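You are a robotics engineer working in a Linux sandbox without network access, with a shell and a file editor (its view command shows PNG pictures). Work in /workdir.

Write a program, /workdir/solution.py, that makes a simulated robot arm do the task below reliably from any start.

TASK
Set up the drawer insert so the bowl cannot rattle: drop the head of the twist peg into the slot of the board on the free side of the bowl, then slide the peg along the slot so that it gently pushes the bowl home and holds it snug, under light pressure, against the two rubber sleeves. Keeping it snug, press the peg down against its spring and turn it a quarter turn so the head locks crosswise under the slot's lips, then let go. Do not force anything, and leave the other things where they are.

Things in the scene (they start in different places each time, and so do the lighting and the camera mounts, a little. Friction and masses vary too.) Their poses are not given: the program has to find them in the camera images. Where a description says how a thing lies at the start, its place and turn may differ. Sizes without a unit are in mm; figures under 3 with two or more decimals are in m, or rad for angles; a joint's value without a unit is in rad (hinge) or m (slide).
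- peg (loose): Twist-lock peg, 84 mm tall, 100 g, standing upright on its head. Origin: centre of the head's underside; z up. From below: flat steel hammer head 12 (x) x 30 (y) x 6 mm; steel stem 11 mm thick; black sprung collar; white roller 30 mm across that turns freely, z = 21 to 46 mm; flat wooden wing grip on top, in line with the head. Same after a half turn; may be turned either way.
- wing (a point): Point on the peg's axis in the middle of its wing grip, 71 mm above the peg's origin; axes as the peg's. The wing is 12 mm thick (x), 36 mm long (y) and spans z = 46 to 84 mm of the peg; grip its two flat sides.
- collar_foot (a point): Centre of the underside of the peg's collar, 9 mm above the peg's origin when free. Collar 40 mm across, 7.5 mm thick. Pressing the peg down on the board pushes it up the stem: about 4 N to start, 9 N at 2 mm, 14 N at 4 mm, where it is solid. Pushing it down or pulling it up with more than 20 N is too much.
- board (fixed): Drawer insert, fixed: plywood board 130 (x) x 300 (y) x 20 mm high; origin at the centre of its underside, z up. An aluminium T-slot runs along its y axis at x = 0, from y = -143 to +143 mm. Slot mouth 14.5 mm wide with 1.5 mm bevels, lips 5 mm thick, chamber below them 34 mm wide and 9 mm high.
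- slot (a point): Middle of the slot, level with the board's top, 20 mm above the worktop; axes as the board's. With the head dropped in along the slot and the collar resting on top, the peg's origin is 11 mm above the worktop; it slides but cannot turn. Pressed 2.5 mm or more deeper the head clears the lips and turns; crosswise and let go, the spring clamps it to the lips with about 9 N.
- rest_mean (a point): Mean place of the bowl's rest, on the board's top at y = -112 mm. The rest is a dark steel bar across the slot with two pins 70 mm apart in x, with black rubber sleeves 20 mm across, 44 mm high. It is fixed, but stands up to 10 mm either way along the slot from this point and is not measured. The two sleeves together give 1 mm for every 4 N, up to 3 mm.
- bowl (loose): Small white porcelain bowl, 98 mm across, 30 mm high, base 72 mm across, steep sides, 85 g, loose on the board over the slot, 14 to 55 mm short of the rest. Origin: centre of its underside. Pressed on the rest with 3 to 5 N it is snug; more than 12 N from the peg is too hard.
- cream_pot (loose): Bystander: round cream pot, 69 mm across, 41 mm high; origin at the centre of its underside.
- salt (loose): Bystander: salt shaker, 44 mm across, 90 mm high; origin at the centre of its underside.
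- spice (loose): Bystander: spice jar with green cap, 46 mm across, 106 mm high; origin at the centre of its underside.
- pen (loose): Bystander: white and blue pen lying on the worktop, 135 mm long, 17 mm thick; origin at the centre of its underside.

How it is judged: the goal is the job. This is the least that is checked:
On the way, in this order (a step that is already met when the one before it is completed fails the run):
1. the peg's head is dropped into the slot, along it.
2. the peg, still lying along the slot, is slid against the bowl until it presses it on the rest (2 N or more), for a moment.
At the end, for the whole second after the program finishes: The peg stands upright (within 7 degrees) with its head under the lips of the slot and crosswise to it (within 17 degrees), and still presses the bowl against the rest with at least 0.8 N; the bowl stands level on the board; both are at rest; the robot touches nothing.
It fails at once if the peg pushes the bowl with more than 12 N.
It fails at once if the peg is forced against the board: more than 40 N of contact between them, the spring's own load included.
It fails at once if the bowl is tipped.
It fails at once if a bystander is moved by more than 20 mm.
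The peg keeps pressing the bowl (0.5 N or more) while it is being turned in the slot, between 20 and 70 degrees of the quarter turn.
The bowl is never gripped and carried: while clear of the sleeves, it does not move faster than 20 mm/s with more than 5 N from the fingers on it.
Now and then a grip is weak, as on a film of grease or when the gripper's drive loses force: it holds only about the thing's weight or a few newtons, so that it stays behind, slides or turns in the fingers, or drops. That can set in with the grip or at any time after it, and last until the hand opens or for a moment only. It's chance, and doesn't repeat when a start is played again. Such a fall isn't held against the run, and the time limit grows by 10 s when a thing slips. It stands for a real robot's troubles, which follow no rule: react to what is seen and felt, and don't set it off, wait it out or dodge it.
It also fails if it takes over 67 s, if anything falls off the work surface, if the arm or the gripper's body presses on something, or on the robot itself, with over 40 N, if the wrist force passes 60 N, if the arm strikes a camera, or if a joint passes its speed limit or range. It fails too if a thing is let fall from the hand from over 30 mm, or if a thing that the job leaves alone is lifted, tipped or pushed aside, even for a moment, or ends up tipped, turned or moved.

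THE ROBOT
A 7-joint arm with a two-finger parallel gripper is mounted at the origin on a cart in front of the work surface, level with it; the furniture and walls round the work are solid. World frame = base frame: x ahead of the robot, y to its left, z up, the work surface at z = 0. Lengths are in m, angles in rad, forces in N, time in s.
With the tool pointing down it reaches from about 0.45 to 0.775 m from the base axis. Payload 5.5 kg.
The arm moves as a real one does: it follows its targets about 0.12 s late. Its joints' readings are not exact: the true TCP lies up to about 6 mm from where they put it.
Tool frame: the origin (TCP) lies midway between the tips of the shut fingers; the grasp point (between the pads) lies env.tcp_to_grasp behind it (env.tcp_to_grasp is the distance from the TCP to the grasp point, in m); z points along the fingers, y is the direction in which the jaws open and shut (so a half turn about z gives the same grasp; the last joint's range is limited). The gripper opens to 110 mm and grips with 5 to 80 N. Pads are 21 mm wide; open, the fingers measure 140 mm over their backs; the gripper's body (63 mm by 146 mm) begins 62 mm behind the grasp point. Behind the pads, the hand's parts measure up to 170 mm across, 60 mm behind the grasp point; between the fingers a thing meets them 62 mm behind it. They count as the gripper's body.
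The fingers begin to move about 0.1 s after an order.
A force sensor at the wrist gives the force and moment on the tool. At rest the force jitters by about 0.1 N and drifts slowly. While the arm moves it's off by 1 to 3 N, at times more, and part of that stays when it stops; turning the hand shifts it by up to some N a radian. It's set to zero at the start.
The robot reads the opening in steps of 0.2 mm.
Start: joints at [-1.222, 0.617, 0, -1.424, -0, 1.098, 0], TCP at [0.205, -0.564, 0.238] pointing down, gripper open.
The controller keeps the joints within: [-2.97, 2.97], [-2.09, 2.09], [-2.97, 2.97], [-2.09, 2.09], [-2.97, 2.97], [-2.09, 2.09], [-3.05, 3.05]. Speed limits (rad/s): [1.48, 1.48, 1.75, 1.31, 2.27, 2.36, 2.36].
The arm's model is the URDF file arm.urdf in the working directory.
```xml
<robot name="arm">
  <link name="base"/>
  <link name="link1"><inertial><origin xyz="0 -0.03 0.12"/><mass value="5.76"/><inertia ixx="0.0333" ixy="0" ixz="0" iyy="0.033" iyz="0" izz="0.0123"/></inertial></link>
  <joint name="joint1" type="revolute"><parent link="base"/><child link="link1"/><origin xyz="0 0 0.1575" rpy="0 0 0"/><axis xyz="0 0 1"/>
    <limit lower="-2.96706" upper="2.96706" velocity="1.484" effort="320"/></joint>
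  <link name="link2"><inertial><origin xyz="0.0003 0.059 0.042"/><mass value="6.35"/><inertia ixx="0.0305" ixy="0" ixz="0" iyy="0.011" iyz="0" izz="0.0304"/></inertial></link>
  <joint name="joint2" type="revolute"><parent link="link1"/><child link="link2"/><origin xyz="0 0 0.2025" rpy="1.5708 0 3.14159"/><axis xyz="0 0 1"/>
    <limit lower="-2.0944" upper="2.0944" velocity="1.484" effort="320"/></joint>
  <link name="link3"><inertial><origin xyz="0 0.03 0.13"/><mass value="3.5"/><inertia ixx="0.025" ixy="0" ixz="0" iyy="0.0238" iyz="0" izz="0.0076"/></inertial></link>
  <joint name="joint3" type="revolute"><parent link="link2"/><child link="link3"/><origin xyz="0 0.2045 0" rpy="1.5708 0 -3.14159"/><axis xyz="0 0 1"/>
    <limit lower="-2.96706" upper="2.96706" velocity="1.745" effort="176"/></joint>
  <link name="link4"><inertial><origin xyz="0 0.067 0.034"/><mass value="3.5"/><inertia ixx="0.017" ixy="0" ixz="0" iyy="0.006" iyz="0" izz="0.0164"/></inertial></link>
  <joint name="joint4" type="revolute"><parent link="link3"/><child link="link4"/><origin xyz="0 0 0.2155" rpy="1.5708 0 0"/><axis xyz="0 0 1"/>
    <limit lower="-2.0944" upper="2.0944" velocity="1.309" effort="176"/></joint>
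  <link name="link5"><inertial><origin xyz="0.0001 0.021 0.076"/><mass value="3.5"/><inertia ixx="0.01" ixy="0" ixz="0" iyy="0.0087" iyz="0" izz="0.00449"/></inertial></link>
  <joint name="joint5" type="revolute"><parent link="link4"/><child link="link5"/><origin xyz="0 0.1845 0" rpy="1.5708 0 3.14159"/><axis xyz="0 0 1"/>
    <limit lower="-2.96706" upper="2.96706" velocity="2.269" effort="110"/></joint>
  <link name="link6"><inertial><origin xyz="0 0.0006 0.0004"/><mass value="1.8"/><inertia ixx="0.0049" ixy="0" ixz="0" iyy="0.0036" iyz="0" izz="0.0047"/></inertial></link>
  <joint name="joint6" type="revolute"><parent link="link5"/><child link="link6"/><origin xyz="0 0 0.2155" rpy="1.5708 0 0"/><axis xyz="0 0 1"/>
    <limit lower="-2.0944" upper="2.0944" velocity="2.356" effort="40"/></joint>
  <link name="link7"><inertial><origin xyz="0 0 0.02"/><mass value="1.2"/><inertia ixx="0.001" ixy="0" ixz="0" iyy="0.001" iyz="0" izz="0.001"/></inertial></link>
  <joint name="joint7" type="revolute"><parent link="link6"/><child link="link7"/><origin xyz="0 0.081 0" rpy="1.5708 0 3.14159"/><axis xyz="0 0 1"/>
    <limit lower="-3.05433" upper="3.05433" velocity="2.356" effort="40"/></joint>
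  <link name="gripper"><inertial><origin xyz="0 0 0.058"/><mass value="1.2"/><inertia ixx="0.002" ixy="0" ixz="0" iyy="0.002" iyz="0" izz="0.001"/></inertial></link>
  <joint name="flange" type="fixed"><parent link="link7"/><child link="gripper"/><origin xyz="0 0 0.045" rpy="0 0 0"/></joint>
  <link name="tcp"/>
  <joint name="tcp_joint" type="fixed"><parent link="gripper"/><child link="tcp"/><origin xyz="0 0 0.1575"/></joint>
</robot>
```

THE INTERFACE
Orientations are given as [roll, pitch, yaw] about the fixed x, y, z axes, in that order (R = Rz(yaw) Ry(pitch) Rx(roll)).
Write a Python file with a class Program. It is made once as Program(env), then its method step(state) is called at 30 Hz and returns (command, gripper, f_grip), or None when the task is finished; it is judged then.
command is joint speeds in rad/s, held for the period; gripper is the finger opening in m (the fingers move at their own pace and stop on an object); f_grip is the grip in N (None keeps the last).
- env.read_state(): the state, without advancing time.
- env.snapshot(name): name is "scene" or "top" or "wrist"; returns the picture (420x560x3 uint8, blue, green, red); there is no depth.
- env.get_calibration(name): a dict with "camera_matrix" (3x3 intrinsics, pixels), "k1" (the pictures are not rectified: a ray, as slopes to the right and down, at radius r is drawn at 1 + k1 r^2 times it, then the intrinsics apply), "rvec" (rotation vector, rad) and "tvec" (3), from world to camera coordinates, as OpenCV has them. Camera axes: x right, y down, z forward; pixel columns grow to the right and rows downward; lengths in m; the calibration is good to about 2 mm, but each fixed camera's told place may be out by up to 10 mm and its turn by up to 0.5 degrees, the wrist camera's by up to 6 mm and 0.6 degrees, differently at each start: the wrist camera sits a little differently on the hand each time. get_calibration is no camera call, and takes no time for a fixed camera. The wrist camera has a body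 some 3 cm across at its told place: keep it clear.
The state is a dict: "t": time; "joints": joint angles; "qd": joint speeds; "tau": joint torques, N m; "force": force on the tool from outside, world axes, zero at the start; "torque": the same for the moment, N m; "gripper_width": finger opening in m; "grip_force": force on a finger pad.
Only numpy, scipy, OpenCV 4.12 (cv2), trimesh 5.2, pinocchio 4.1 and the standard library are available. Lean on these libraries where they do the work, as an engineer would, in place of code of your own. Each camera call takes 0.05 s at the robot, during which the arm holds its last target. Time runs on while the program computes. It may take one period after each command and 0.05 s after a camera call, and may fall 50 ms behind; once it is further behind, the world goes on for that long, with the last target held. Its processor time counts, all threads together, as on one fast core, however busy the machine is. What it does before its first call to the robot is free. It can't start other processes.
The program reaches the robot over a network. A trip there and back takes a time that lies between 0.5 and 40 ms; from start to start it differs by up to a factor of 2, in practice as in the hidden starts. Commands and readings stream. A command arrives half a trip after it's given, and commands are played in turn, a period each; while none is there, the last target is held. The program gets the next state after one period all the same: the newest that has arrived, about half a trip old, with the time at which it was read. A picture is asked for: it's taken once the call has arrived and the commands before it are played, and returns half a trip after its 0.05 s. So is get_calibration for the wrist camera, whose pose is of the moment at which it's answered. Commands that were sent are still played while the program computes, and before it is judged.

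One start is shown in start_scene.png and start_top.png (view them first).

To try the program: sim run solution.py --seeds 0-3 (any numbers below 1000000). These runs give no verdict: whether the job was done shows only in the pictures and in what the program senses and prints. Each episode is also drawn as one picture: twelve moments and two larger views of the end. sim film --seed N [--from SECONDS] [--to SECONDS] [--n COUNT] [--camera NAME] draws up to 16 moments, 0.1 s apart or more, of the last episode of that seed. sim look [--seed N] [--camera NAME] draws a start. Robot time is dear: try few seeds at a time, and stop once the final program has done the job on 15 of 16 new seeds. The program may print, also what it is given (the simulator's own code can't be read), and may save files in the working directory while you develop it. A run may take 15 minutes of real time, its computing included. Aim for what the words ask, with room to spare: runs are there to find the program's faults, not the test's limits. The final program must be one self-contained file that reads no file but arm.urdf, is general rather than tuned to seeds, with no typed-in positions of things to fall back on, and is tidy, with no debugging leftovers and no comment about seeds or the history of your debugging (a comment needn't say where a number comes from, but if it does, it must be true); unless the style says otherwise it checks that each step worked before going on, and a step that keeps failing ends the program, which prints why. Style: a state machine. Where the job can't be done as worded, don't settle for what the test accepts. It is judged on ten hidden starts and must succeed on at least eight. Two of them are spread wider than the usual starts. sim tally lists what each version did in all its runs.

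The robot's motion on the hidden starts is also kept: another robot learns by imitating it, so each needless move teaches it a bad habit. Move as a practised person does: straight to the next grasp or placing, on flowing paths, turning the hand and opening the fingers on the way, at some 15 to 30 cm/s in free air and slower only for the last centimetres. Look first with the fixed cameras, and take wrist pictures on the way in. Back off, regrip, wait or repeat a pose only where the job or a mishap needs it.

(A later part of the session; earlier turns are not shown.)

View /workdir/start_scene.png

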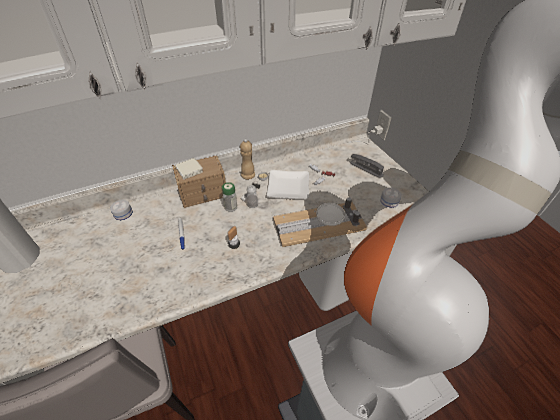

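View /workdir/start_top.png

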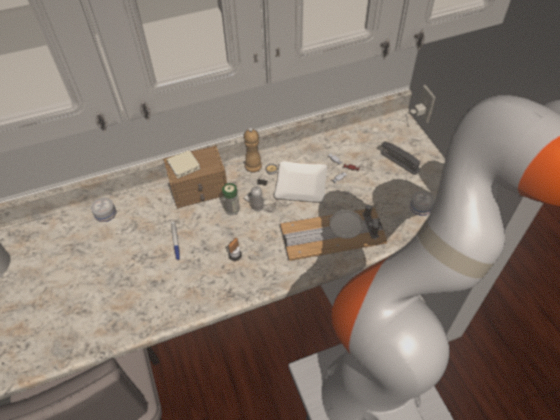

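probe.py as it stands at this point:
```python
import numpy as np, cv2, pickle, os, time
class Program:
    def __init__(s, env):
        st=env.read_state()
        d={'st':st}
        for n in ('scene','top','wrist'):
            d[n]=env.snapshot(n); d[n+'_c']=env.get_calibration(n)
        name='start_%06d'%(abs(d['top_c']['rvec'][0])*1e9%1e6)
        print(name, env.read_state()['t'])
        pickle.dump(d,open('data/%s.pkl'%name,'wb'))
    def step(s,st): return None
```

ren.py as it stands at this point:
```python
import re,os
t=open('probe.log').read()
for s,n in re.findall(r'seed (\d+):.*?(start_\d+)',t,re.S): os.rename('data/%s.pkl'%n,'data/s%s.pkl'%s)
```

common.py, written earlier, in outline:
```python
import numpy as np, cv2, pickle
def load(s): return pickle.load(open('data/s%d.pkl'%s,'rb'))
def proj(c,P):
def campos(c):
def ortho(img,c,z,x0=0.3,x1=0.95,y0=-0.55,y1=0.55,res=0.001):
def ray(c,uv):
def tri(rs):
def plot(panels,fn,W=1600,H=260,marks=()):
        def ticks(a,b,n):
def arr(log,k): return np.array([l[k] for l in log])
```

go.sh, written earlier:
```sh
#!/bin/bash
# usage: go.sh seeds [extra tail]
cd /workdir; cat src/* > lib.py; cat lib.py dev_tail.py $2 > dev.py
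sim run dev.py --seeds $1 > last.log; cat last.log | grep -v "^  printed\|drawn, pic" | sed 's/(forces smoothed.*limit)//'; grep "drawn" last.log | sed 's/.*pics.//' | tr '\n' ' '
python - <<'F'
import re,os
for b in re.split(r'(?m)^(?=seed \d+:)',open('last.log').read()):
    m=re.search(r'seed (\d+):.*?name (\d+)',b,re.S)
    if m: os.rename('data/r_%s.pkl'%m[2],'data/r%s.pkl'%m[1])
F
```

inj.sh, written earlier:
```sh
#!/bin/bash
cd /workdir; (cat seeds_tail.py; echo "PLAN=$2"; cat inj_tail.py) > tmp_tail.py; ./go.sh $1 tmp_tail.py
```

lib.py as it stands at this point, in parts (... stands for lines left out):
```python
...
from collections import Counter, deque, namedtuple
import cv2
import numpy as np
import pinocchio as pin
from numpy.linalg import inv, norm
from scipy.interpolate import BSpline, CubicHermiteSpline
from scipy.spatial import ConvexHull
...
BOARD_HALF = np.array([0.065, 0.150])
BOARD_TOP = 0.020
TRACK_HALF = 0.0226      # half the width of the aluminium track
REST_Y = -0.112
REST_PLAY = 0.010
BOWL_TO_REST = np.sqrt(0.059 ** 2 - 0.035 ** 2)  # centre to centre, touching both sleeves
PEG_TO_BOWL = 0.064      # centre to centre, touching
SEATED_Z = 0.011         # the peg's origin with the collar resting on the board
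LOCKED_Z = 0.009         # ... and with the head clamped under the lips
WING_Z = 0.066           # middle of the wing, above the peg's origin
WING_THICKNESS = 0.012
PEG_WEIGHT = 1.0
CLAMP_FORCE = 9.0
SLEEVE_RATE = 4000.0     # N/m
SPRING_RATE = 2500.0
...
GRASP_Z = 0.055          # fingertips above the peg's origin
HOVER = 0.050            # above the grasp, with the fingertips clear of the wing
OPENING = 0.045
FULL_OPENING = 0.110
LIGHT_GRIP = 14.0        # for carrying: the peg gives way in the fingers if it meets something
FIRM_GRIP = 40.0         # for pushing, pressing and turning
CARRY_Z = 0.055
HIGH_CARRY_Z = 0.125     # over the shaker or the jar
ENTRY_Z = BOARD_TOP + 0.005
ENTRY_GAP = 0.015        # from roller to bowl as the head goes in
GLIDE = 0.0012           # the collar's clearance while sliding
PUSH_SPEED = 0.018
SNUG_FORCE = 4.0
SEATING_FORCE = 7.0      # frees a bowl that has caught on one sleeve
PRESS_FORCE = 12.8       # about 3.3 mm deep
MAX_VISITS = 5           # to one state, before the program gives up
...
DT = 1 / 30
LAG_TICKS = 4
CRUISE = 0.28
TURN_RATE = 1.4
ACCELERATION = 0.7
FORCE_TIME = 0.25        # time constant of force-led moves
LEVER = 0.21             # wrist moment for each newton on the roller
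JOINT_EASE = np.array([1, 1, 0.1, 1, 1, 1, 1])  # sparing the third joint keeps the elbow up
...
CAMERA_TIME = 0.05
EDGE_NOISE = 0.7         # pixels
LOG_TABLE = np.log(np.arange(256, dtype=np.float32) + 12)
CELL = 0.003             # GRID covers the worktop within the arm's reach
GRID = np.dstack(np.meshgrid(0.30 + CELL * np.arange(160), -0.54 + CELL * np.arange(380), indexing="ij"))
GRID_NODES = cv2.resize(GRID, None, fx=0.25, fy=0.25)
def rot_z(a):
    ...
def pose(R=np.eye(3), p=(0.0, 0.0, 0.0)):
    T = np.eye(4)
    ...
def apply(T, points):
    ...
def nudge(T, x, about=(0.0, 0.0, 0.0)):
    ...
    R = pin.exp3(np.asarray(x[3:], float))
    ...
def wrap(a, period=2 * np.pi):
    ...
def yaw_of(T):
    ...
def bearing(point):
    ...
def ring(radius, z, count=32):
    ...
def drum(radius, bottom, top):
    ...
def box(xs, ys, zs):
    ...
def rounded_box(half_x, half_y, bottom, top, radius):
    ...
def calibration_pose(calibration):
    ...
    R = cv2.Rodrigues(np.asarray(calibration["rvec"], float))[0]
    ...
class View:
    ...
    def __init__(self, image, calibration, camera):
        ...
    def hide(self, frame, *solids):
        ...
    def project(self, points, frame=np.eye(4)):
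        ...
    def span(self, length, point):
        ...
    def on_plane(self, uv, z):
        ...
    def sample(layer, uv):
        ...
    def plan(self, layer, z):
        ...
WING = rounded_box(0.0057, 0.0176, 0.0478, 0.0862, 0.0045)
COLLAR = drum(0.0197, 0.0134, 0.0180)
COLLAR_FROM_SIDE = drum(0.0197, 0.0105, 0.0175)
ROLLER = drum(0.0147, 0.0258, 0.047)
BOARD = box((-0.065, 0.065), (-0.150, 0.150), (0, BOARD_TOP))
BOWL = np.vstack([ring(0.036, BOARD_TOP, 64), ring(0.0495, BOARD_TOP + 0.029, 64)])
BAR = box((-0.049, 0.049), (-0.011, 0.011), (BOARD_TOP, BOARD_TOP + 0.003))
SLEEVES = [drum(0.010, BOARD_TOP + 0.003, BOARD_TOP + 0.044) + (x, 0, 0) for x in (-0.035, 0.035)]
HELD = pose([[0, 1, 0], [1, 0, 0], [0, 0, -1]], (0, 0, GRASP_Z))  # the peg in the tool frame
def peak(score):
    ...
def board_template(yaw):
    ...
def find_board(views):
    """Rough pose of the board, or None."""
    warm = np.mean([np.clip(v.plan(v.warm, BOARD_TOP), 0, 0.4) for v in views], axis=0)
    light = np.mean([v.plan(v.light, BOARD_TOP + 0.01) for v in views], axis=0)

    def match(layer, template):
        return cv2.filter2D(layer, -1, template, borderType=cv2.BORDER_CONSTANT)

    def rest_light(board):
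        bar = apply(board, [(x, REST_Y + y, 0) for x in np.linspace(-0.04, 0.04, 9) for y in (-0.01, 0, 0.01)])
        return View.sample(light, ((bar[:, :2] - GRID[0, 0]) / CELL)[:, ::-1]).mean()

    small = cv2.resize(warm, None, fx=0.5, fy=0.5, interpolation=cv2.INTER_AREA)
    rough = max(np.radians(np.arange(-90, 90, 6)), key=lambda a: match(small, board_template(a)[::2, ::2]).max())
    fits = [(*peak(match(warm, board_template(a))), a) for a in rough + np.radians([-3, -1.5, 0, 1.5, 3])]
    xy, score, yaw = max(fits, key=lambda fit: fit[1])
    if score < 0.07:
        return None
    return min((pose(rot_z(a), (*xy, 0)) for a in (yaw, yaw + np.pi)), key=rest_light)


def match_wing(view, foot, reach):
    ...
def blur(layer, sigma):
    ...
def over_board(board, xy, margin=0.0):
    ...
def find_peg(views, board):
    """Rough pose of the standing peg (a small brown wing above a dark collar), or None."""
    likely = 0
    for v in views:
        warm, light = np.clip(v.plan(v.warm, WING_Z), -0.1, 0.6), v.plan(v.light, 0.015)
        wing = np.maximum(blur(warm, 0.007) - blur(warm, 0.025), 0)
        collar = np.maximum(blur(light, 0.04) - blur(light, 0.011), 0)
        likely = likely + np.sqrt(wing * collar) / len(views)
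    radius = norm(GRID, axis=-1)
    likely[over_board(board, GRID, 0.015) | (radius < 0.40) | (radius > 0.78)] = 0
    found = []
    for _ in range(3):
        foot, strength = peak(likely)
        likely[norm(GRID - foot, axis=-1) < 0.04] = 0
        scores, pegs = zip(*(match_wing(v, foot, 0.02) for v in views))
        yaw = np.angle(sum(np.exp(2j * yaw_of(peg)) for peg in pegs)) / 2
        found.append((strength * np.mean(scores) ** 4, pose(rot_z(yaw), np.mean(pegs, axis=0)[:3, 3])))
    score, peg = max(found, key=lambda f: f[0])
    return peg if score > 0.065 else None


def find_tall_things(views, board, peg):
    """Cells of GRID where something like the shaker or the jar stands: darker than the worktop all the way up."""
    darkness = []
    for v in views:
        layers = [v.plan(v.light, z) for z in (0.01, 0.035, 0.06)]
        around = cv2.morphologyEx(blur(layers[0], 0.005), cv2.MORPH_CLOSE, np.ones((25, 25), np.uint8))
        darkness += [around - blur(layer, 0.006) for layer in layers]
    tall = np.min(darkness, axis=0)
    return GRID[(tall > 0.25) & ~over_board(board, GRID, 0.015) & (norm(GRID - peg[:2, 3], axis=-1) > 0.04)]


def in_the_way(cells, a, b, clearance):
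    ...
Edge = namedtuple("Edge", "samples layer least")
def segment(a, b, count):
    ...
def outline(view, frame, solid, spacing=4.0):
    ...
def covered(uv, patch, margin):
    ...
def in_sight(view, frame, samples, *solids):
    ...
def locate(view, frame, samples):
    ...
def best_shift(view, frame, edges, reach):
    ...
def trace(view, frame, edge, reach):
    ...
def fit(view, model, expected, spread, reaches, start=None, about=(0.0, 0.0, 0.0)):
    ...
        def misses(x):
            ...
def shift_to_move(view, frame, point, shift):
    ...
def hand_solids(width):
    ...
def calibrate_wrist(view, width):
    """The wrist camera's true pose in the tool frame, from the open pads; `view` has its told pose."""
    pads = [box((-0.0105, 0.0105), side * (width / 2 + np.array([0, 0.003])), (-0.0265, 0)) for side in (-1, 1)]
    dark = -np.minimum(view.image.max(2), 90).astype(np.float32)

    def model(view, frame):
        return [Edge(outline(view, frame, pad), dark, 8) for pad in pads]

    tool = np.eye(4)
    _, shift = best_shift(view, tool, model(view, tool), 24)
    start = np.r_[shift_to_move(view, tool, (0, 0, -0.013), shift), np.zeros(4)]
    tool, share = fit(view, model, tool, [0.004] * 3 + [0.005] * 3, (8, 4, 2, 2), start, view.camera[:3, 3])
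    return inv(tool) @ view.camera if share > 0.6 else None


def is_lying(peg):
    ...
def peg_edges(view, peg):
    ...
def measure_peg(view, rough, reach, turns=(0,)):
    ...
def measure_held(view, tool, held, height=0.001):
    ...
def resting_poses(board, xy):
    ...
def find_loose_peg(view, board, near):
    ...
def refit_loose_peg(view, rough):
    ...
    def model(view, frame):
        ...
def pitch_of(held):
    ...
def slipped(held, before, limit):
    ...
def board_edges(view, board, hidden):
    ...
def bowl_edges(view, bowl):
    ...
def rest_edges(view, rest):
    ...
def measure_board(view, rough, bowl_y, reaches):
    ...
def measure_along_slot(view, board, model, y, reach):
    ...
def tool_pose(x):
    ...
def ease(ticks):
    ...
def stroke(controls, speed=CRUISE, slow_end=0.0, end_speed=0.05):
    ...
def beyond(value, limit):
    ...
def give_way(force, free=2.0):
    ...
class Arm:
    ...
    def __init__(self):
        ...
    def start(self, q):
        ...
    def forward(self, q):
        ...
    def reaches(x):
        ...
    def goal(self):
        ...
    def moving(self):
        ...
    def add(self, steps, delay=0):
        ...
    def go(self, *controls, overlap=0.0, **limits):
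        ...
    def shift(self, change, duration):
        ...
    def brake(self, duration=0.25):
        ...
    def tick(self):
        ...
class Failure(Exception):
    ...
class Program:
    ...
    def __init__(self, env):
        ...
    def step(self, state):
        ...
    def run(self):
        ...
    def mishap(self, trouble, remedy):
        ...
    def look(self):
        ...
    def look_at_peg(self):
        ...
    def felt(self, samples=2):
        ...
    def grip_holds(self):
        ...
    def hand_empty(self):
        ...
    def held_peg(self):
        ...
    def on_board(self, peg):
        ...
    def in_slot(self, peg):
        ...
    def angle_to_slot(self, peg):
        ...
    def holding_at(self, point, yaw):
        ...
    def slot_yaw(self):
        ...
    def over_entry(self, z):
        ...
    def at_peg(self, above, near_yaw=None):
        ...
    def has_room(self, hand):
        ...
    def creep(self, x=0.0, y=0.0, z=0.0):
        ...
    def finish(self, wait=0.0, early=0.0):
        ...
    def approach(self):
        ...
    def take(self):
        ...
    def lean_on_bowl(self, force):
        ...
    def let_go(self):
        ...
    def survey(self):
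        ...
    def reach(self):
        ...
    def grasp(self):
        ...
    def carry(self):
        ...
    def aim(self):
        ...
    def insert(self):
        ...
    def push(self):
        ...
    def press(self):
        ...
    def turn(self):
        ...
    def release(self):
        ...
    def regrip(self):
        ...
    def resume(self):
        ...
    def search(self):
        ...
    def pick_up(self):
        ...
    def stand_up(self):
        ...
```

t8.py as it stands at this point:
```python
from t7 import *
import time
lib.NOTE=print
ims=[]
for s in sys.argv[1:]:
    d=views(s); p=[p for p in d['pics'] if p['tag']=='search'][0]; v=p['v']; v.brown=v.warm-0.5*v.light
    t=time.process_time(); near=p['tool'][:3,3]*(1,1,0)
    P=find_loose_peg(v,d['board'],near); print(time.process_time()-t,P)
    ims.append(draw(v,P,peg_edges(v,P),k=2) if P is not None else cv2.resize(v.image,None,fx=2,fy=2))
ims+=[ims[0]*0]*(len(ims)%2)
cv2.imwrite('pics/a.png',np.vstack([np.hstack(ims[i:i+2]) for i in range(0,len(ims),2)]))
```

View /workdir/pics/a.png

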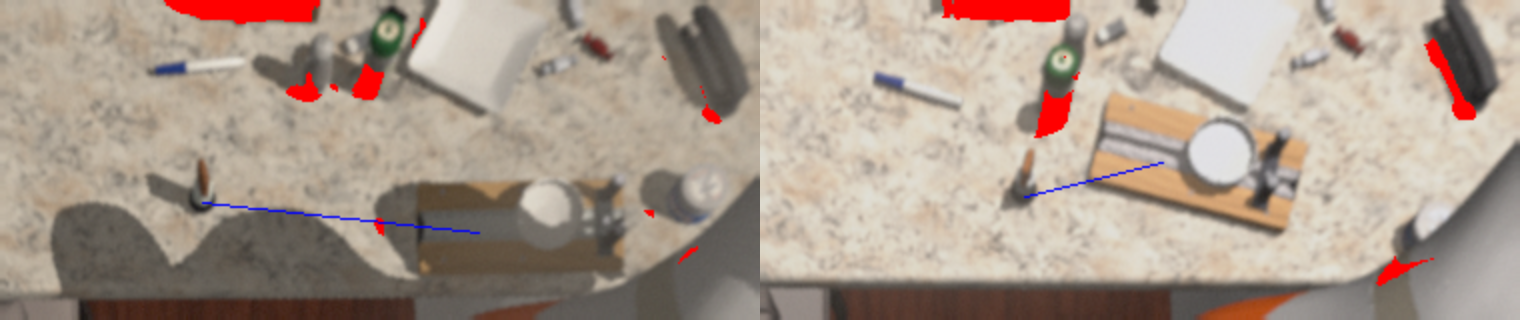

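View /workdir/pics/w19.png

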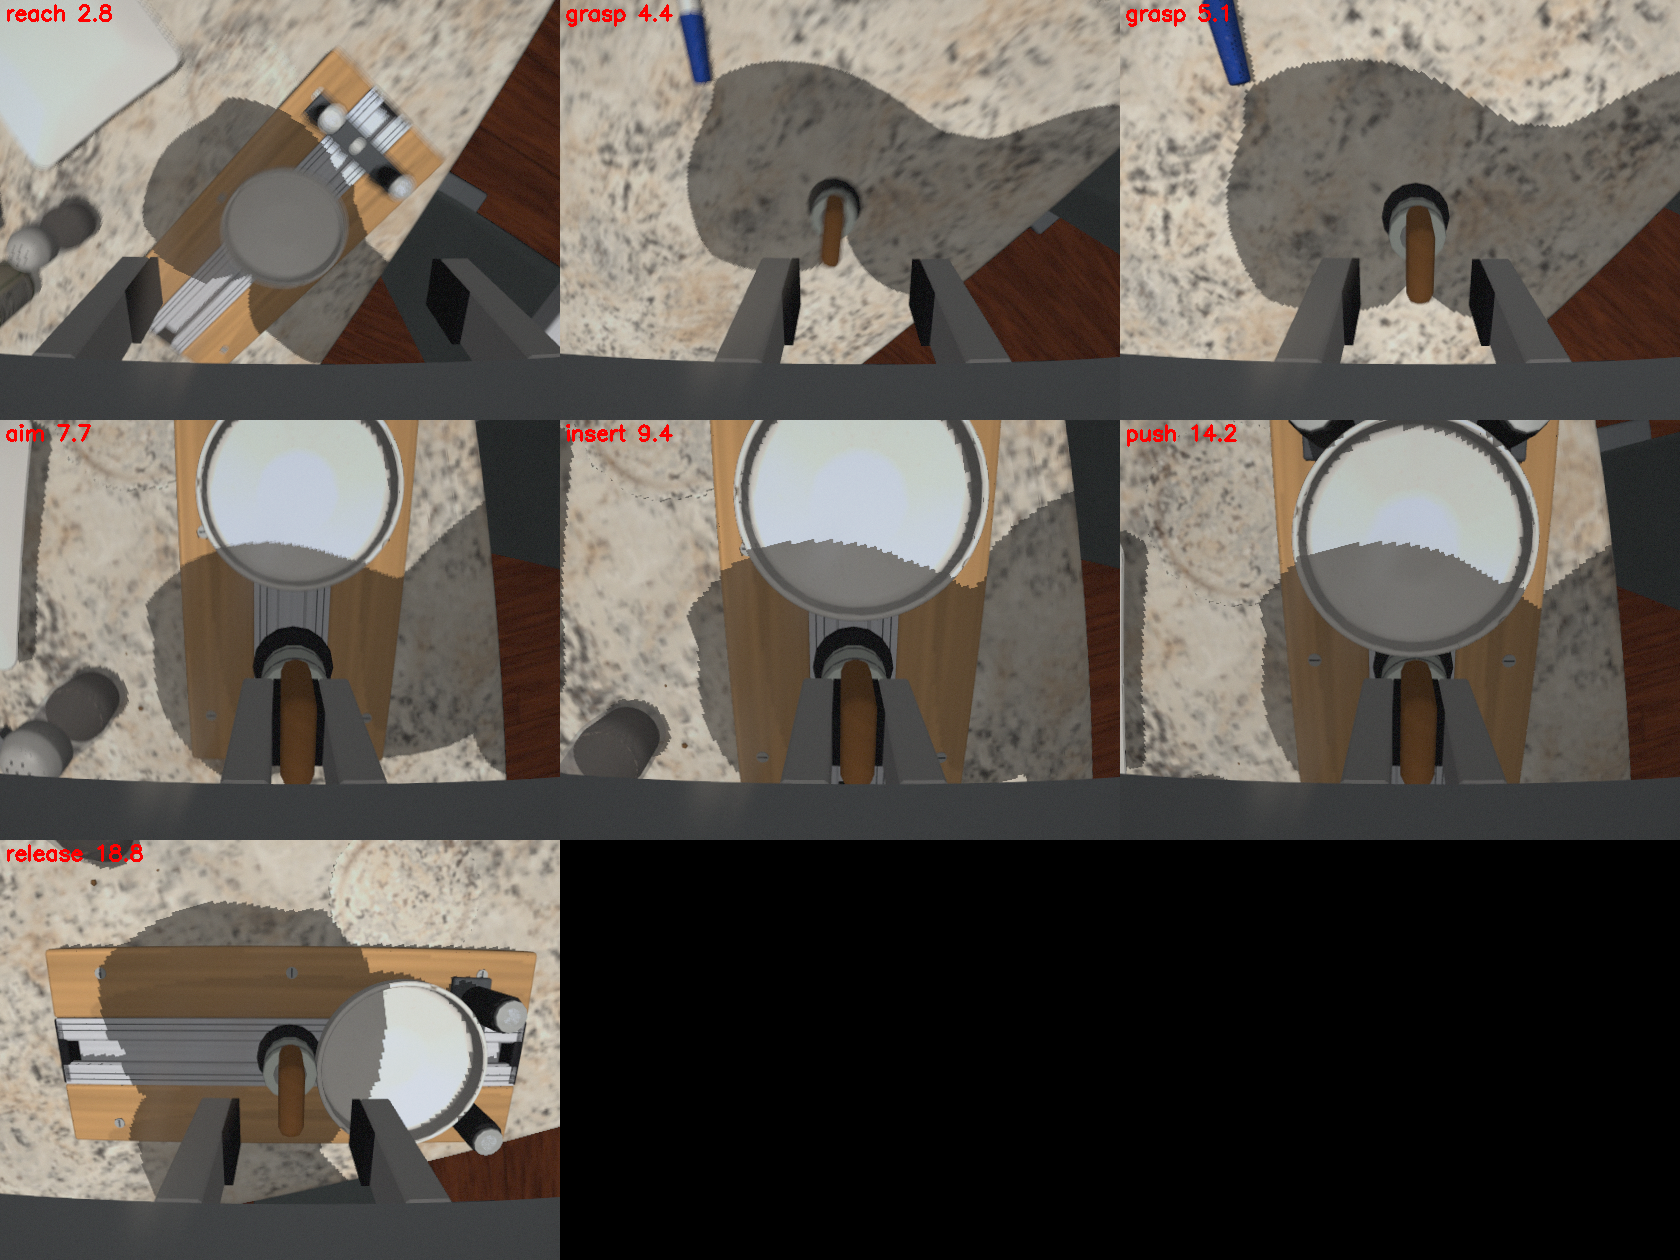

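```bash
cd /workdir; cp probe.log probe0.log; sim run probe.py --seeds 100-123 > probe.log; python ren.py; cat > t11.py <<'E'
from common import *
import lib,re
src=open('lib.py').read().replace("    return peg if score > 0.065","    DBG('peg',sorted([round(float(f[0]),3) for f in found])[::-1][:2])\n    return peg if score > 0.065").replace("    if score < 0.07:","    DBG('board',round(float(score),2))\n    if score < 0.07:").replace("    return inv(tool) @ view.camera if","    DBG('pads',round(share,2))\n    return inv(tool) @ view.camera if").replace("    return GRID[(tall > 0.25)","    global TALL; TALL=tall\n    return GRID[(tall > 0.25)")
DBG=lambda *a:print(*a,end=' ')
exec(src); np.set_printoptions(precision=3,suppress=True)
a=Arm(); ims=[]
for s in list(range(20))+list(range(100,124))+['r20']:
    if s=='r20':
        r=pickle.load(open('data/r20.pkl','rb')); vs=[View(im,c,calibration_pose(c)) for n,im,st,c in r['raw'][:2]]
    else:
        d=load(s); vs=[View(d[n],d[n+'_c'],calibration_pose(d[n+'_c'])) for n in('top','scene')]
    print(s,end=' ')
    told=inv(a.forward(d['st']['joints']))@calibration_pose(d['wrist_c']); M=calibrate_wrist(View(d['wrist'],d['wrist_c'],told),d['st']['gripper_width'])
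    b=find_board(vs); p=find_peg(vs,b); T=find_tall_things(vs,b,p)
    m=np.zeros(GRID.shape[:2],np.uint8); c=np.round((T-GRID[0,0])/CELL).astype(int); m[c[:,0],c[:,1]]=1
    n,lab,st,ce=cv2.connectedComponentsWithStats(m); comp=[(int(st[i,4]),round(float(TALL[lab==i].max()),2)) for i in range(1,n) if ce[i][1]<135 and 150<ce[i][0]<330 and st[i,4]>3]
    print(b[:2,3],round(np.degrees(yaw_of(b))),p[:2,3],round(norm(M[:3,3]-told[:3,3])*1e3,1),in_the_way(T,p[:2,3],apply(b,(0,.05,0))[:2],.045),comp)
    if s!='r20' and s>=100:
        o=np.dstack([vs[0].plan(vs[0].image[...,k].astype(np.float32),0) for k in range(3)]).astype(np.uint8); o[m>0]=(0,0,255)
        cv2.line(o,*[tuple(np.round((q-GRID[0,0])/CELL).astype(int)[::-1].tolist()) for q in(p[:2,3],apply(b,(0,.05,0))[:2])],(255,0,0)); ims.append(o[::-1,::-1])
cv2.imwrite('pics/a.png',np.vstack([np.hstack(ims[i:i+4]) for i in range(0,24,4)]))
E
python t11.py
```

View /workdir/pics/a.png

```text
0 pads 1.0 board 0.18 peg [0.208, 0.013] [ 0.483 -0.084] -18 [0.391 0.224] 4.3 False [(97, 0.46), (299, 0.59)]
1 pads 1.0 board 0.21 peg [0.331, 0.04] [ 0.462 -0.078] 15 [0.472 0.394] 5.4 False [(337, 0.73), (156, 0.61)]
2 pads 1.0 board 0.14 peg [0.191, 0.003] [ 0.483 -0.054] -15 [0.386 0.408] 5.0 False [(268, 0.74), (81, 0.5), (5, 0.31)]
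3 pads 1.0 board 0.21 peg [0.236, 0.039] [ 0.498 -0.138] 2 [0.504 0.271] 2.4 False [(105, 0.68), (274, 0.84)]
4 pads 1.0 board 0.19 peg [0.258, 0.031] [0.453 0.012] -15 [0.403 0.383] 4.9 False [(80, 0.56), (286, 0.72)]
5 pads 1.0 board 0.2 peg [0.344, 0.003] [ 0.471 -0.075] -8 [0.504 0.217] 4.5 False [(255, 0.96), (101, 0.71)]
6 pads 1.0 board 0.18 peg [0.239, 0.028] [0.498 0.018] -4 [0.444 0.261] 4.4 False [(324, 0.7), (111, 0.55)]
7 pads 1.0 board 0.16 peg [0.212, 0.029] [ 0.456 -0.108] -9 [0.437 0.232] 3.1 False [(88, 0.63), (302, 0.82)]
8 pads 1.0 board 0.18 peg [0.226, 0.003] [ 0.465 -0.072] 9 [0.493 0.351] 3.7 False [(87, 0.55), (251, 0.6)]
9 pads 1.0 board 0.17 peg [0.327, 0.003] [0.483 0.003] 9 [0.489 0.377] 2.2 False [(45, 0.63), (500, 0.91), (168, 0.66)]
10 pads 1.0 board 0.19 peg [0.189, 0.03] [ 0.453 -0.081] -14 [0.406 0.41 ] 6.7 False [(12, 0.38), (56, 0.41), (256, 0.52)]
11 pads 1.0 board 0.22 peg [0.292, 0.041] [ 0.465 -0.009] -16 [0.453 0.221] 5.7 False [(4, 0.28), (6, 0.33), (185, 0.54), (240, 0.56)]
12 pads 1.0 board 0.22 peg [0.22, 0.004] [0.45 0.12] -12 [0.371 0.354] 4.0 False [(23, 0.53), (328, 0.83), (143, 0.51)]
13 pads 1.0 board 0.18 peg [0.212, 0.003] [ 0.507 -0.054] -9 [0.49  0.234] 3.4 False [(254, 0.73), (130, 0.6)]
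14 pads 1.0 board 0.21 peg [0.234, 0.004] [ 0.492 -0.054] 12 [0.471 0.328] 3.4 False [(21, 0.36), (273, 0.55), (81, 0.45)]
15 pads 1.0 board 0.21 peg [0.177, 0.007] [0.465 0.114] -16 [0.403 0.377] 7.0 False [(99, 0.57), (237, 0.77)]
16 pads 1.0 board 0.21 peg [0.357, 0.004] [0.483 0.   ] -6 [0.5   0.227] 5.0 False [(104, 0.69), (262, 0.87)]
17 pads 1.0 board 0.14 peg [0.286, 0.004] [ 0.447 -0.204] -6 [0.435 0.347] 5.2 False [(101, 0.55), (253, 0.73)]
18 pads 1.0 board 0.2 peg [0.18, 0.033] [0.447 0.075] -15 [0.501 0.305] 5.5 False [(216, 0.65), (95, 0.54)]
19 pads 1.0 board 0.18 peg [0.205, 0.014] [ 0.462 -0.027] -15 [0.47  0.372] 4.3 False [(58, 0.48), (220, 0.65)]
100 pads 1.0 board 0.2 peg [0.174, 0.004] [ 0.462 -0.144] -16 [0.503 0.193] 4.5 False [(289, 0.74), (106, 0.7)]
101 pads 1.0 board 0.21 peg [0.275, 0.038] [ 0.474 -0.075] 3 [0.397 0.273] 3.4 False [(295, 1.03), (122, 0.8)]
102 pads 0.99 board 0.15 peg [0.232, 0.001] [0.45  0.036] -8 [0.485 0.313] 5.9 False [(294, 0.76), (137, 0.58), (13, 0.32), (6, 0.28)]
103 pads 1.0 board 0.19 peg [0.09, 0.018] [ 0.447 -0.039] 12 [0.396 0.398] 3.4 False [(186, 0.83), (114, 0.62)]
104 pads 1.0 board 0.19 peg [0.343, 0.049] [0.489 0.069] -14 [0.421 0.374] 4.5 False [(111, 0.56), (257, 0.77)]
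105 pads 0.99 board 0.19 peg [0.231, 0.01] [0.489 0.027] -2 [0.442 0.278] 4.1 False [(118, 0.64), (281, 0.76)]
106 pads 1.0 board 0.2 peg [0.293, 0.041] [0.453 0.   ] -3 [0.472 0.375] 2.0 False [(19, 0.33), (159, 0.51), (13, 0.32), (14, 0.35)]
107 pads 1.0 board 0.21 peg [0.19, 0.004] [0.471 0.033] 8 [0.4   0.236] 2.5 False [(137, 0.66), (402, 0.82)]
108 pads 1.0 board 0.19 peg [0.227, 0.029] [ 0.471 -0.132] -6 [0.523 0.22 ] 5.9 False [(12, 0.4), (311, 0.74), (94, 0.53)]
109 pads 0.99 board 0.2 peg [0.151, 0.02] [0.444 0.006] -6 [0.492 0.229] 4.3 False [(175, 0.73), (58, 0.51)]
110 pads 1.0 board 0.18 peg [0.28, 0.037] [ 0.48  -0.045] 0 [0.413 0.307] 4.9 False [(62, 0.37), (345, 0.58), (158, 0.45)]
111 pads 1.0 board 0.22 peg [0.204, 0.016] [ 0.459 -0.03 ] 4 [0.413 0.373] 2.7 False [(168, 0.44)]
112 pads 1.0 board 0.21 peg [0.175, 0.004] [0.483 0.057] -16 [0.517 0.368] 2.6 False [(79, 0.53), (204, 0.58)]
113 pads 1.0 board 0.2 peg [0.219, 0.02] [ 0.492 -0.123] 3 [0.472 0.245] 4.6 False [(132, 0.66), (329, 0.86)]
114 pads 1.0 board 0.15 peg [0.161, 0.023] [ 0.474 -0.219] 8 [0.528 0.384] 4.3 False [(58, 0.5), (212, 0.67)]
115 pads 1.0 board 0.18 peg [0.221, 0.005] [ 0.444 -0.144] 10 [0.367 0.303] 6.4 False [(94, 0.56), (242, 0.68)]
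116 pads 1.0 board 0.21 peg [0.296, 0.044] [ 0.45  -0.045] 15 [0.535 0.402] 5.6 False [(12, 0.42), (122, 0.67), (350, 0.78), (8, 0.3)]
117 pads 0.99 board 0.19 peg [0.192, 0.026] [ 0.429 -0.036] -6 [0.473 0.306] 5.8 False [(5, 0.32), (143, 0.48), (40, 0.37), (4, 0.27), (7, 0.3), (15, 0.34)]
118 pads 1.0 board 0.19 peg [0.201, 0.013] [ 0.456 -0.102] -10 [0.495 0.243] 3.6 False [(303, 0.64)]
119 pads 1.0 board 0.2 peg [0.189, 0.018] [0.468 0.096] -14 [0.359 0.307] 6.4 False [(27, 0.33), (255, 0.89), (107, 0.67)]
120 pads 1.0 board 0.21 peg [0.368, 0.055] [ 0.441 -0.177] 4 [0.418 0.167] 3.8 False [(328, 0.99), (151, 0.8), (13, 0.27)]
121 pads 1.0 board 0.2 peg [0.239, 0.025] [ 0.456 -0.084] 2 [0.414 0.286] 4.3 False [(164, 0.46), (44, 0.39)]
122 pads 1.0 board 0.19 peg [0.204, 0.026] [ 0.486 -0.03 ] -10 [0.36  0.262] 4.3 False [(15, 0.4), (9, 0.35), (81, 0.61), (220, 0.69), (18, 0.38)]
123 pads 1.0 board 0.18 peg [0.226, 0.025] [ 0.489 -0.111] -12 [0.495 0.171] 3.3 False [(4, 0.28), (96, 0.37), (120, 0.43)]
r20 pads 1.0 board 0.17 peg [0.265, 0.029] [ 0.429 -0.171] 2 [0.473 0.295] 3.3 True [(33, 0.42), (131, 0.56), (183, 0.59), (11, 0.32)]
```

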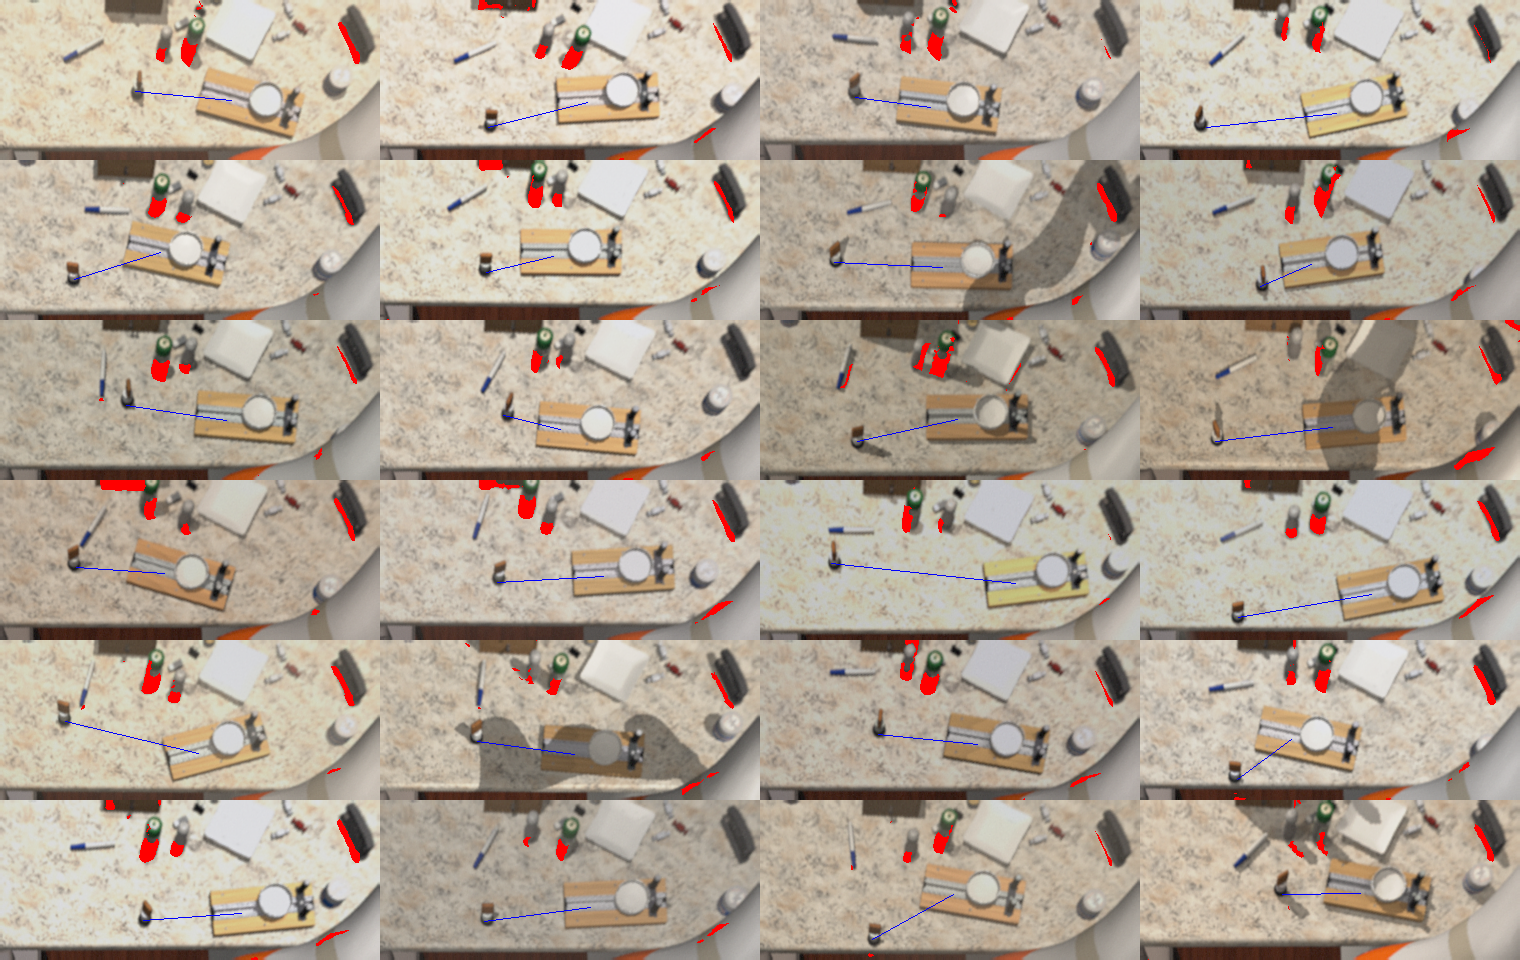

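```bash
cd /workdir && wc -l src/* && cat src/00_head.py src/10_view.py src/15_shapes.py src/20_coarse.py
```

```bash
cd /workdir && cat src/30_edges.py src/40_models.py src/50_arm.py
```

```bash
cd /workdir && cat src/60_program.py; cat go.sh inj.sh dev_tail.py
```

```text
   75 src/00_head.py
  116 src/10_view.py
   16 src/15_shapes.py
  104 src/20_coarse.py
  111 src/30_edges.py
  167 src/40_models.py
  109 src/50_arm.py
  539 src/60_program.py
 1237 total
"""Drop the twist peg into the board's slot, push the bowl snug on its rest, and lock the peg.

The job:       survey > reach > grasp > carry > aim > insert > push > press > turn > release
After a slip:  regrip > resume, with the peg in the slot
After a drop:  search > grasp, by way of pick_up > stand_up if the peg has fallen over

The fixed cameras give rough poses. The wrist camera, calibrated on the finger pads, gives the fine
ones on the way in, and shows where the peg sits in the hand. Moves in contact are led by force.
Units are m, rad, N and s.
"""
from collections import Counter, deque, namedtuple

import cv2
import numpy as np
import pinocchio as pin
from numpy.linalg import inv, norm
from scipy.interpolate import BSpline, CubicHermiteSpline
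from scipy.spatial import ConvexHull

cv2.setNumThreads(1)

# The things. In the board's frame the slot runs along y, with the rest at its -y end.
BOARD_HALF = np.array([0.065, 0.150])
BOARD_TOP = 0.020
TRACK_HALF = 0.0226      # half the width of the aluminium track
REST_Y = -0.112
REST_PLAY = 0.010
BOWL_TO_REST = np.sqrt(0.059 ** 2 - 0.035 ** 2)  # centre to centre, touching both sleeves
PEG_TO_BOWL = 0.064      # centre to centre, touching
SEATED_Z = 0.011         # the peg's origin with the collar resting on the board
LOCKED_Z = 0.009         # ... and with the head clamped under the lips
WING_Z = 0.066           # middle of the wing, above the peg's origin
WING_THICKNESS = 0.012
PEG_WEIGHT = 1.0
CLAMP_FORCE = 9.0
SLEEVE_RATE = 4000.0     # N/m
SPRING_RATE = 2500.0

# How the job is done.
GRASP_Z = 0.055          # fingertips above the peg's origin
HOVER = 0.050            # above the grasp, with the fingertips clear of the wing
OPENING = 0.045
FULL_OPENING = 0.110
LIGHT_GRIP = 14.0        # for carrying: the peg gives way in the fingers if it meets something
FIRM_GRIP = 40.0         # for pushing, pressing and turning
CARRY_Z = 0.055
HIGH_CARRY_Z = 0.125     # over the shaker or the jar
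ENTRY_Z = BOARD_TOP + 0.005
ENTRY_GAP = 0.015        # from roller to bowl as the head goes in
GLIDE = 0.0012           # the collar's clearance while sliding
PUSH_SPEED = 0.018
SNUG_FORCE = 4.0
SEATING_FORCE = 7.0      # frees a bowl that has caught on one sleeve
PRESS_FORCE = 12.8       # about 3.3 mm deep
MAX_VISITS = 5           # to one state, before the program gives up

# The arm.
DT = 1 / 30
LAG_TICKS = 4
CRUISE = 0.28
TURN_RATE = 1.4
ACCELERATION = 0.7
FORCE_TIME = 0.25        # time constant of force-led moves
LEVER = 0.21             # wrist moment for each newton on the roller
JOINT_EASE = np.array([1, 1, 0.1, 1, 1, 1, 1])  # sparing the third joint keeps the elbow up

# Pictures.
CAMERA_TIME = 0.05
EDGE_NOISE = 0.7         # pixels
LOG_TABLE = np.log(np.arange(256, dtype=np.float32) + 12)
CELL = 0.003             # GRID covers the worktop within the arm's reach
GRID = np.dstack(np.meshgrid(0.30 + CELL * np.arange(160), -0.54 + CELL * np.arange(380), indexing="ij"))
GRID_NODES = cv2.resize(GRID, None, fx=0.25, fy=0.25)


# ---------------------------------------------------------------- geometry

def rot_z(a):
    c, s = np.cos(a), np.sin(a)
    return np.array([[c, -s, 0.0], [s, c, 0.0], [0.0, 0.0, 1.0]])


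def pose(R=np.eye(3), p=(0.0, 0.0, 0.0)):
    T = np.eye(4)
    T[:3, :3], T[:3, 3] = R, p
    return T


def apply(T, points):
    return np.asarray(points) @ T[:3, :3].T + T[:3, 3]


def nudge(T, x, about=(0.0, 0.0, 0.0)):
    """T shifted by x[:3] and turned by the rotation vector x[3:] about its point `about`, in its own axes."""
    R = pin.exp3(np.asarray(x[3:], float))
    return T @ pose(R, x[:3] + (about - R @ about))


def wrap(a, period=2 * np.pi):
    return (a + period / 2) % period - period / 2


def yaw_of(T):
    return np.arctan2(T[1, 0], T[0, 0])


def bearing(point):
    return np.arctan2(point[1], point[0])


def ring(radius, z, count=32):
    a = np.linspace(0, 2 * np.pi, count, endpoint=False)
    return np.c_[radius * np.cos(a), radius * np.sin(a), np.full(count, z)]


def drum(radius, bottom, top):
    return np.vstack([ring(radius, bottom), ring(radius, top)])


def box(xs, ys, zs):
    return np.array([(x, y, z) for x in xs for y in ys for z in zs], float)


def rounded_box(half_x, half_y, bottom, top, radius):
    ball = np.vstack([ring(radius * np.cos(a), radius * np.sin(a), 12) for a in np.radians([-90, -60, -30, 0, 30, 60, 90])])
    x, y = half_x - radius, half_y - radius
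    points = (box((-x, x), (-y, y), (bottom + radius, top - radius))[:, None] + ball).reshape(-1, 3)
    return points[ConvexHull(points).vertices]


# ---------------------------------------------------------------- pictures

def calibration_pose(calibration):
    """Camera-to-world pose."""
    R = cv2.Rodrigues(np.asarray(calibration["rvec"], float))[0]
    return inv(pose(R, np.ravel(calibration["tvec"])))


class View:
    """A picture and its camera.

    Layers: `warm` (log of red over blue: high on wood, also in shadow) and `light` (log of
    brightness), both zero on the worktop, and `grey`."""

    def __init__(self, image, calibration, camera):
        self.image, self.camera = image, camera
        K = np.asarray(calibration["camera_matrix"])
        self.focal, self.centre, self.k1 = K[[0, 1], [0, 1]], K[:2, 2], calibration["k1"]
        b, g, r = (cv2.LUT(channel, LOG_TABLE) for channel in cv2.split(image))
        warm, light = (r - b)[::8, ::8], g[::8, ::8]
        bright = light >= np.percentile(light, 75)
        self.warm = r - b - np.percentile(warm[bright], 40).astype(np.float32)
        self.light = g - np.median(light[bright])
        self.grey = cv2.cvtColor(image, cv2.COLOR_BGR2GRAY).astype(np.float32)
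        self.brown = self.warm
        self.blind = []

    def hide(self, frame, *solids):
        """Leave what lies behind these solids out of later fits."""
        self.blind += [self.project(solid, frame) for solid in solids]

    def project(self, points, frame=np.eye(4)):
        """Pixels of points given in `frame`."""
        in_camera = apply(inv(self.camera) @ frame, points)
        slope = in_camera[..., :2] / np.maximum(in_camera[..., 2:], 1e-3)
        r2 = np.minimum(slope[..., :1] ** 2 + slope[..., 1:] ** 2, 2.0)
        return slope * (1 + self.k1 * r2) * self.focal + self.centre

    def span(self, length, point):
        """Pixels taken up by `length` at `point`."""
        return int(np.ceil(length * self.focal[0] / norm(point - self.camera[:3, 3])))

    def on_plane(self, uv, z):
        """The point at height z that is drawn at pixel uv."""
        drawn = slope = (np.asarray(uv) - self.centre) / self.focal
        for _ in range(5):
            slope = drawn / (1 + self.k1 * slope @ slope)
        ray, origin = self.camera[:3, :3] @ (*slope, 1), self.camera[:3, 3]
        return origin + ray * (z - origin[2]) / ray[2]

    @staticmethod
    def sample(layer, uv):
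        flat = uv.reshape(-1, uv.shape[-2], 2).astype(np.float32)
        return cv2.remap(layer, flat, None, cv2.INTER_LINEAR, borderMode=cv2.BORDER_REPLICATE).reshape(uv.shape[:-1])

    def plan(self, layer, z):
        """`layer` as it lies on the level plane at height z, one cell for each point of GRID."""
        nodes = self.project(np.dstack([GRID_NODES, np.full(GRID_NODES.shape[:2], z)]))
        return self.sample(layer, cv2.resize(nodes.astype(np.float32), GRID.shape[1::-1]))


# ---------------------------------------------------------------- shapes, as convex solids

# The peg's parts have rounded edges: these solids are fitted to their outlines in wrist pictures.
WING = rounded_box(0.0057, 0.0176, 0.0478, 0.0862, 0.0045)
COLLAR = drum(0.0197, 0.0134, 0.0180)
COLLAR_FROM_SIDE = drum(0.0197, 0.0105, 0.0175)
ROLLER = drum(0.0147, 0.0258, 0.047)
BOARD = box((-0.065, 0.065), (-0.150, 0.150), (0, BOARD_TOP))
BOWL = np.vstack([ring(0.036, BOARD_TOP, 64), ring(0.0495, BOARD_TOP + 0.029, 64)])
BAR = box((-0.049, 0.049), (-0.011, 0.011), (BOARD_TOP, BOARD_TOP + 0.003))
SLEEVES = [drum(0.010, BOARD_TOP + 0.003, BOARD_TOP + 0.044) + (x, 0, 0) for x in (-0.035, 0.035)]
HELD = pose([[0, 1, 0], [1, 0, 0], [0, 0, -1]], (0, 0, GRASP_Z))  # the peg in the tool frame


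# ---------------------------------------------------------------- what the fixed cameras find

def peak(score):
    cell = np.unravel_index(np.argmax(score), score.shape)
    return GRID[cell], score[cell]


def board_template(yaw):
    """Two wooden strips, with metal between them and worktop around them."""
    offsets = CELL * np.arange(-60, 61)
    x, y = np.meshgrid(offsets, offsets, indexing="ij")
    across = np.abs(np.cos(yaw) * x + np.sin(yaw) * y)
    along = np.abs(np.cos(yaw) * y - np.sin(yaw) * x)
    wood = (across > TRACK_HALF) & (across < BOARD_HALF[0]) & (along < BOARD_HALF[1])
    other = ~wood & (across < BOARD_HALF[0] + 0.015) & (along < BOARD_HALF[1] + 0.02)
    return (wood / wood.sum() - other / other.sum()).astype(np.float32)


def find_board(views):
    """Rough pose of the board, or None."""
    warm = np.mean([np.clip(v.plan(v.warm, BOARD_TOP), 0, 0.4) for v in views], axis=0)
    light = np.mean([v.plan(v.light, BOARD_TOP + 0.01) for v in views], axis=0)

    def match(layer, template):
        return cv2.filter2D(layer, -1, template, borderType=cv2.BORDER_CONSTANT)

    def rest_light(board):
        bar = apply(board, [(x, REST_Y + y, 0) for x in np.linspace(-0.04, 0.04, 9) for y in (-0.01, 0, 0.01)])
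        return View.sample(light, ((bar[:, :2] - GRID[0, 0]) / CELL)[:, ::-1]).mean()

    small = cv2.resize(warm, None, fx=0.5, fy=0.5, interpolation=cv2.INTER_AREA)
    rough = max(np.radians(np.arange(-90, 90, 6)), key=lambda a: match(small, board_template(a)[::2, ::2]).max())
    fits = [(*peak(match(warm, board_template(a))), a) for a in rough + np.radians([-3, -1.5, 0, 1.5, 3])]
    xy, score, yaw = max(fits, key=lambda fit: fit[1])
    if score < 0.07:
        return None
    return min((pose(rot_z(a), (*xy, 0)) for a in (yaw, yaw + np.pi)), key=rest_light)


def match_wing(view, foot, reach):
    """Slide and turn the wing's outline over the picture near `foot`: (correlation, pose of the peg)."""
    middle = view.project(np.array([*foot, WING_Z]))
    scale = view.focal[0] / norm(view.camera[:3, 3] - (*foot, WING_Z))
    zoom = 0.65e3 / scale
    half, margin = 26, int(reach * 0.65e3)
    size = 2 * (half + margin) + 1
    to_crop = np.c_[zoom * np.eye(2), half + margin - zoom * middle]
    crop = np.clip(cv2.warpAffine(view.warm, to_crop, (size, size), borderMode=cv2.BORDER_REPLICATE), 0, 0.7)
    fits = []
    for yaw in np.radians(np.arange(0, 180, 6)):
        uv = (view.project(apply(pose(rot_z(yaw), (*foot, 0)), WING)) - middle) * zoom + half
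        drawn = np.zeros((2 * half + 1,) * 2, np.uint8)
        cv2.fillConvexPoly(drawn, cv2.convexHull(np.round(uv * 16).astype(np.int32)), 255, shift=4)
        drawn = cv2.GaussianBlur(drawn.astype(np.float32), (0, 0), max(0.7 * zoom, 0.7))
        _, score, _, at = cv2.minMaxLoc(cv2.matchTemplate(crop, drawn, cv2.TM_CCOEFF_NORMED))
        fits.append((score, yaw, at))
    score, yaw, at = max(fits)
    wing = view.on_plane(middle + (np.array(at) - margin) / zoom, WING_Z)
    return score, pose(rot_z(yaw), (*wing[:2], 0))


def blur(layer, sigma):
    return cv2.GaussianBlur(layer, (0, 0), sigma / CELL)


def over_board(board, xy, margin=0.0):
    return (np.abs((xy - board[:2, 3]) @ board[:2, :2]) < BOARD_HALF + margin).all(-1)


def find_peg(views, board):
    """Rough pose of the standing peg (a small brown wing above a dark collar), or None."""
    likely = 0
    for v in views:
        warm, light = np.clip(v.plan(v.warm, WING_Z), -0.1, 0.6), v.plan(v.light, 0.015)
        wing = np.maximum(blur(warm, 0.007) - blur(warm, 0.025), 0)
        collar = np.maximum(blur(light, 0.04) - blur(light, 0.011), 0)
        likely = likely + np.sqrt(wing * collar) / len(views)
    radius = norm(GRID, axis=-1)
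    likely[over_board(board, GRID, 0.015) | (radius < 0.40) | (radius > 0.78)] = 0
    found = []
    for _ in range(3):
        foot, strength = peak(likely)
        likely[norm(GRID - foot, axis=-1) < 0.04] = 0
        scores, pegs = zip(*(match_wing(v, foot, 0.02) for v in views))
        yaw = np.angle(sum(np.exp(2j * yaw_of(peg)) for peg in pegs)) / 2
        found.append((strength * np.mean(scores) ** 4, pose(rot_z(yaw), np.mean(pegs, axis=0)[:3, 3])))
    score, peg = max(found, key=lambda f: f[0])
    return peg if score > 0.065 else None


def find_tall_things(views, board, peg):
    """Cells of GRID where something like the shaker or the jar stands: darker than the worktop all the way up."""
    darkness = []
    for v in views:
        layers = [v.plan(v.light, z) for z in (0.01, 0.035, 0.06)]
        around = cv2.morphologyEx(blur(layers[0], 0.005), cv2.MORPH_CLOSE, np.ones((25, 25), np.uint8))
        darkness += [around - blur(layer, 0.006) for layer in layers]
    tall = np.min(darkness, axis=0)
    return GRID[(tall > 0.25) & ~over_board(board, GRID, 0.015) & (norm(GRID - peg[:2, 3], axis=-1) > 0.04)]


def in_the_way(cells, a, b, clearance):
    """Whether tall things stand within `clearance` of the straight line from a to b."""
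    along = (b - a) / norm(b - a)
    ahead, aside = (cells - a) @ along, (cells - a) @ (-along[1], along[0])
    return np.sum((ahead > 0.02) & (ahead < norm(b - a)) & (np.abs(aside) < clearance)) > 5
```

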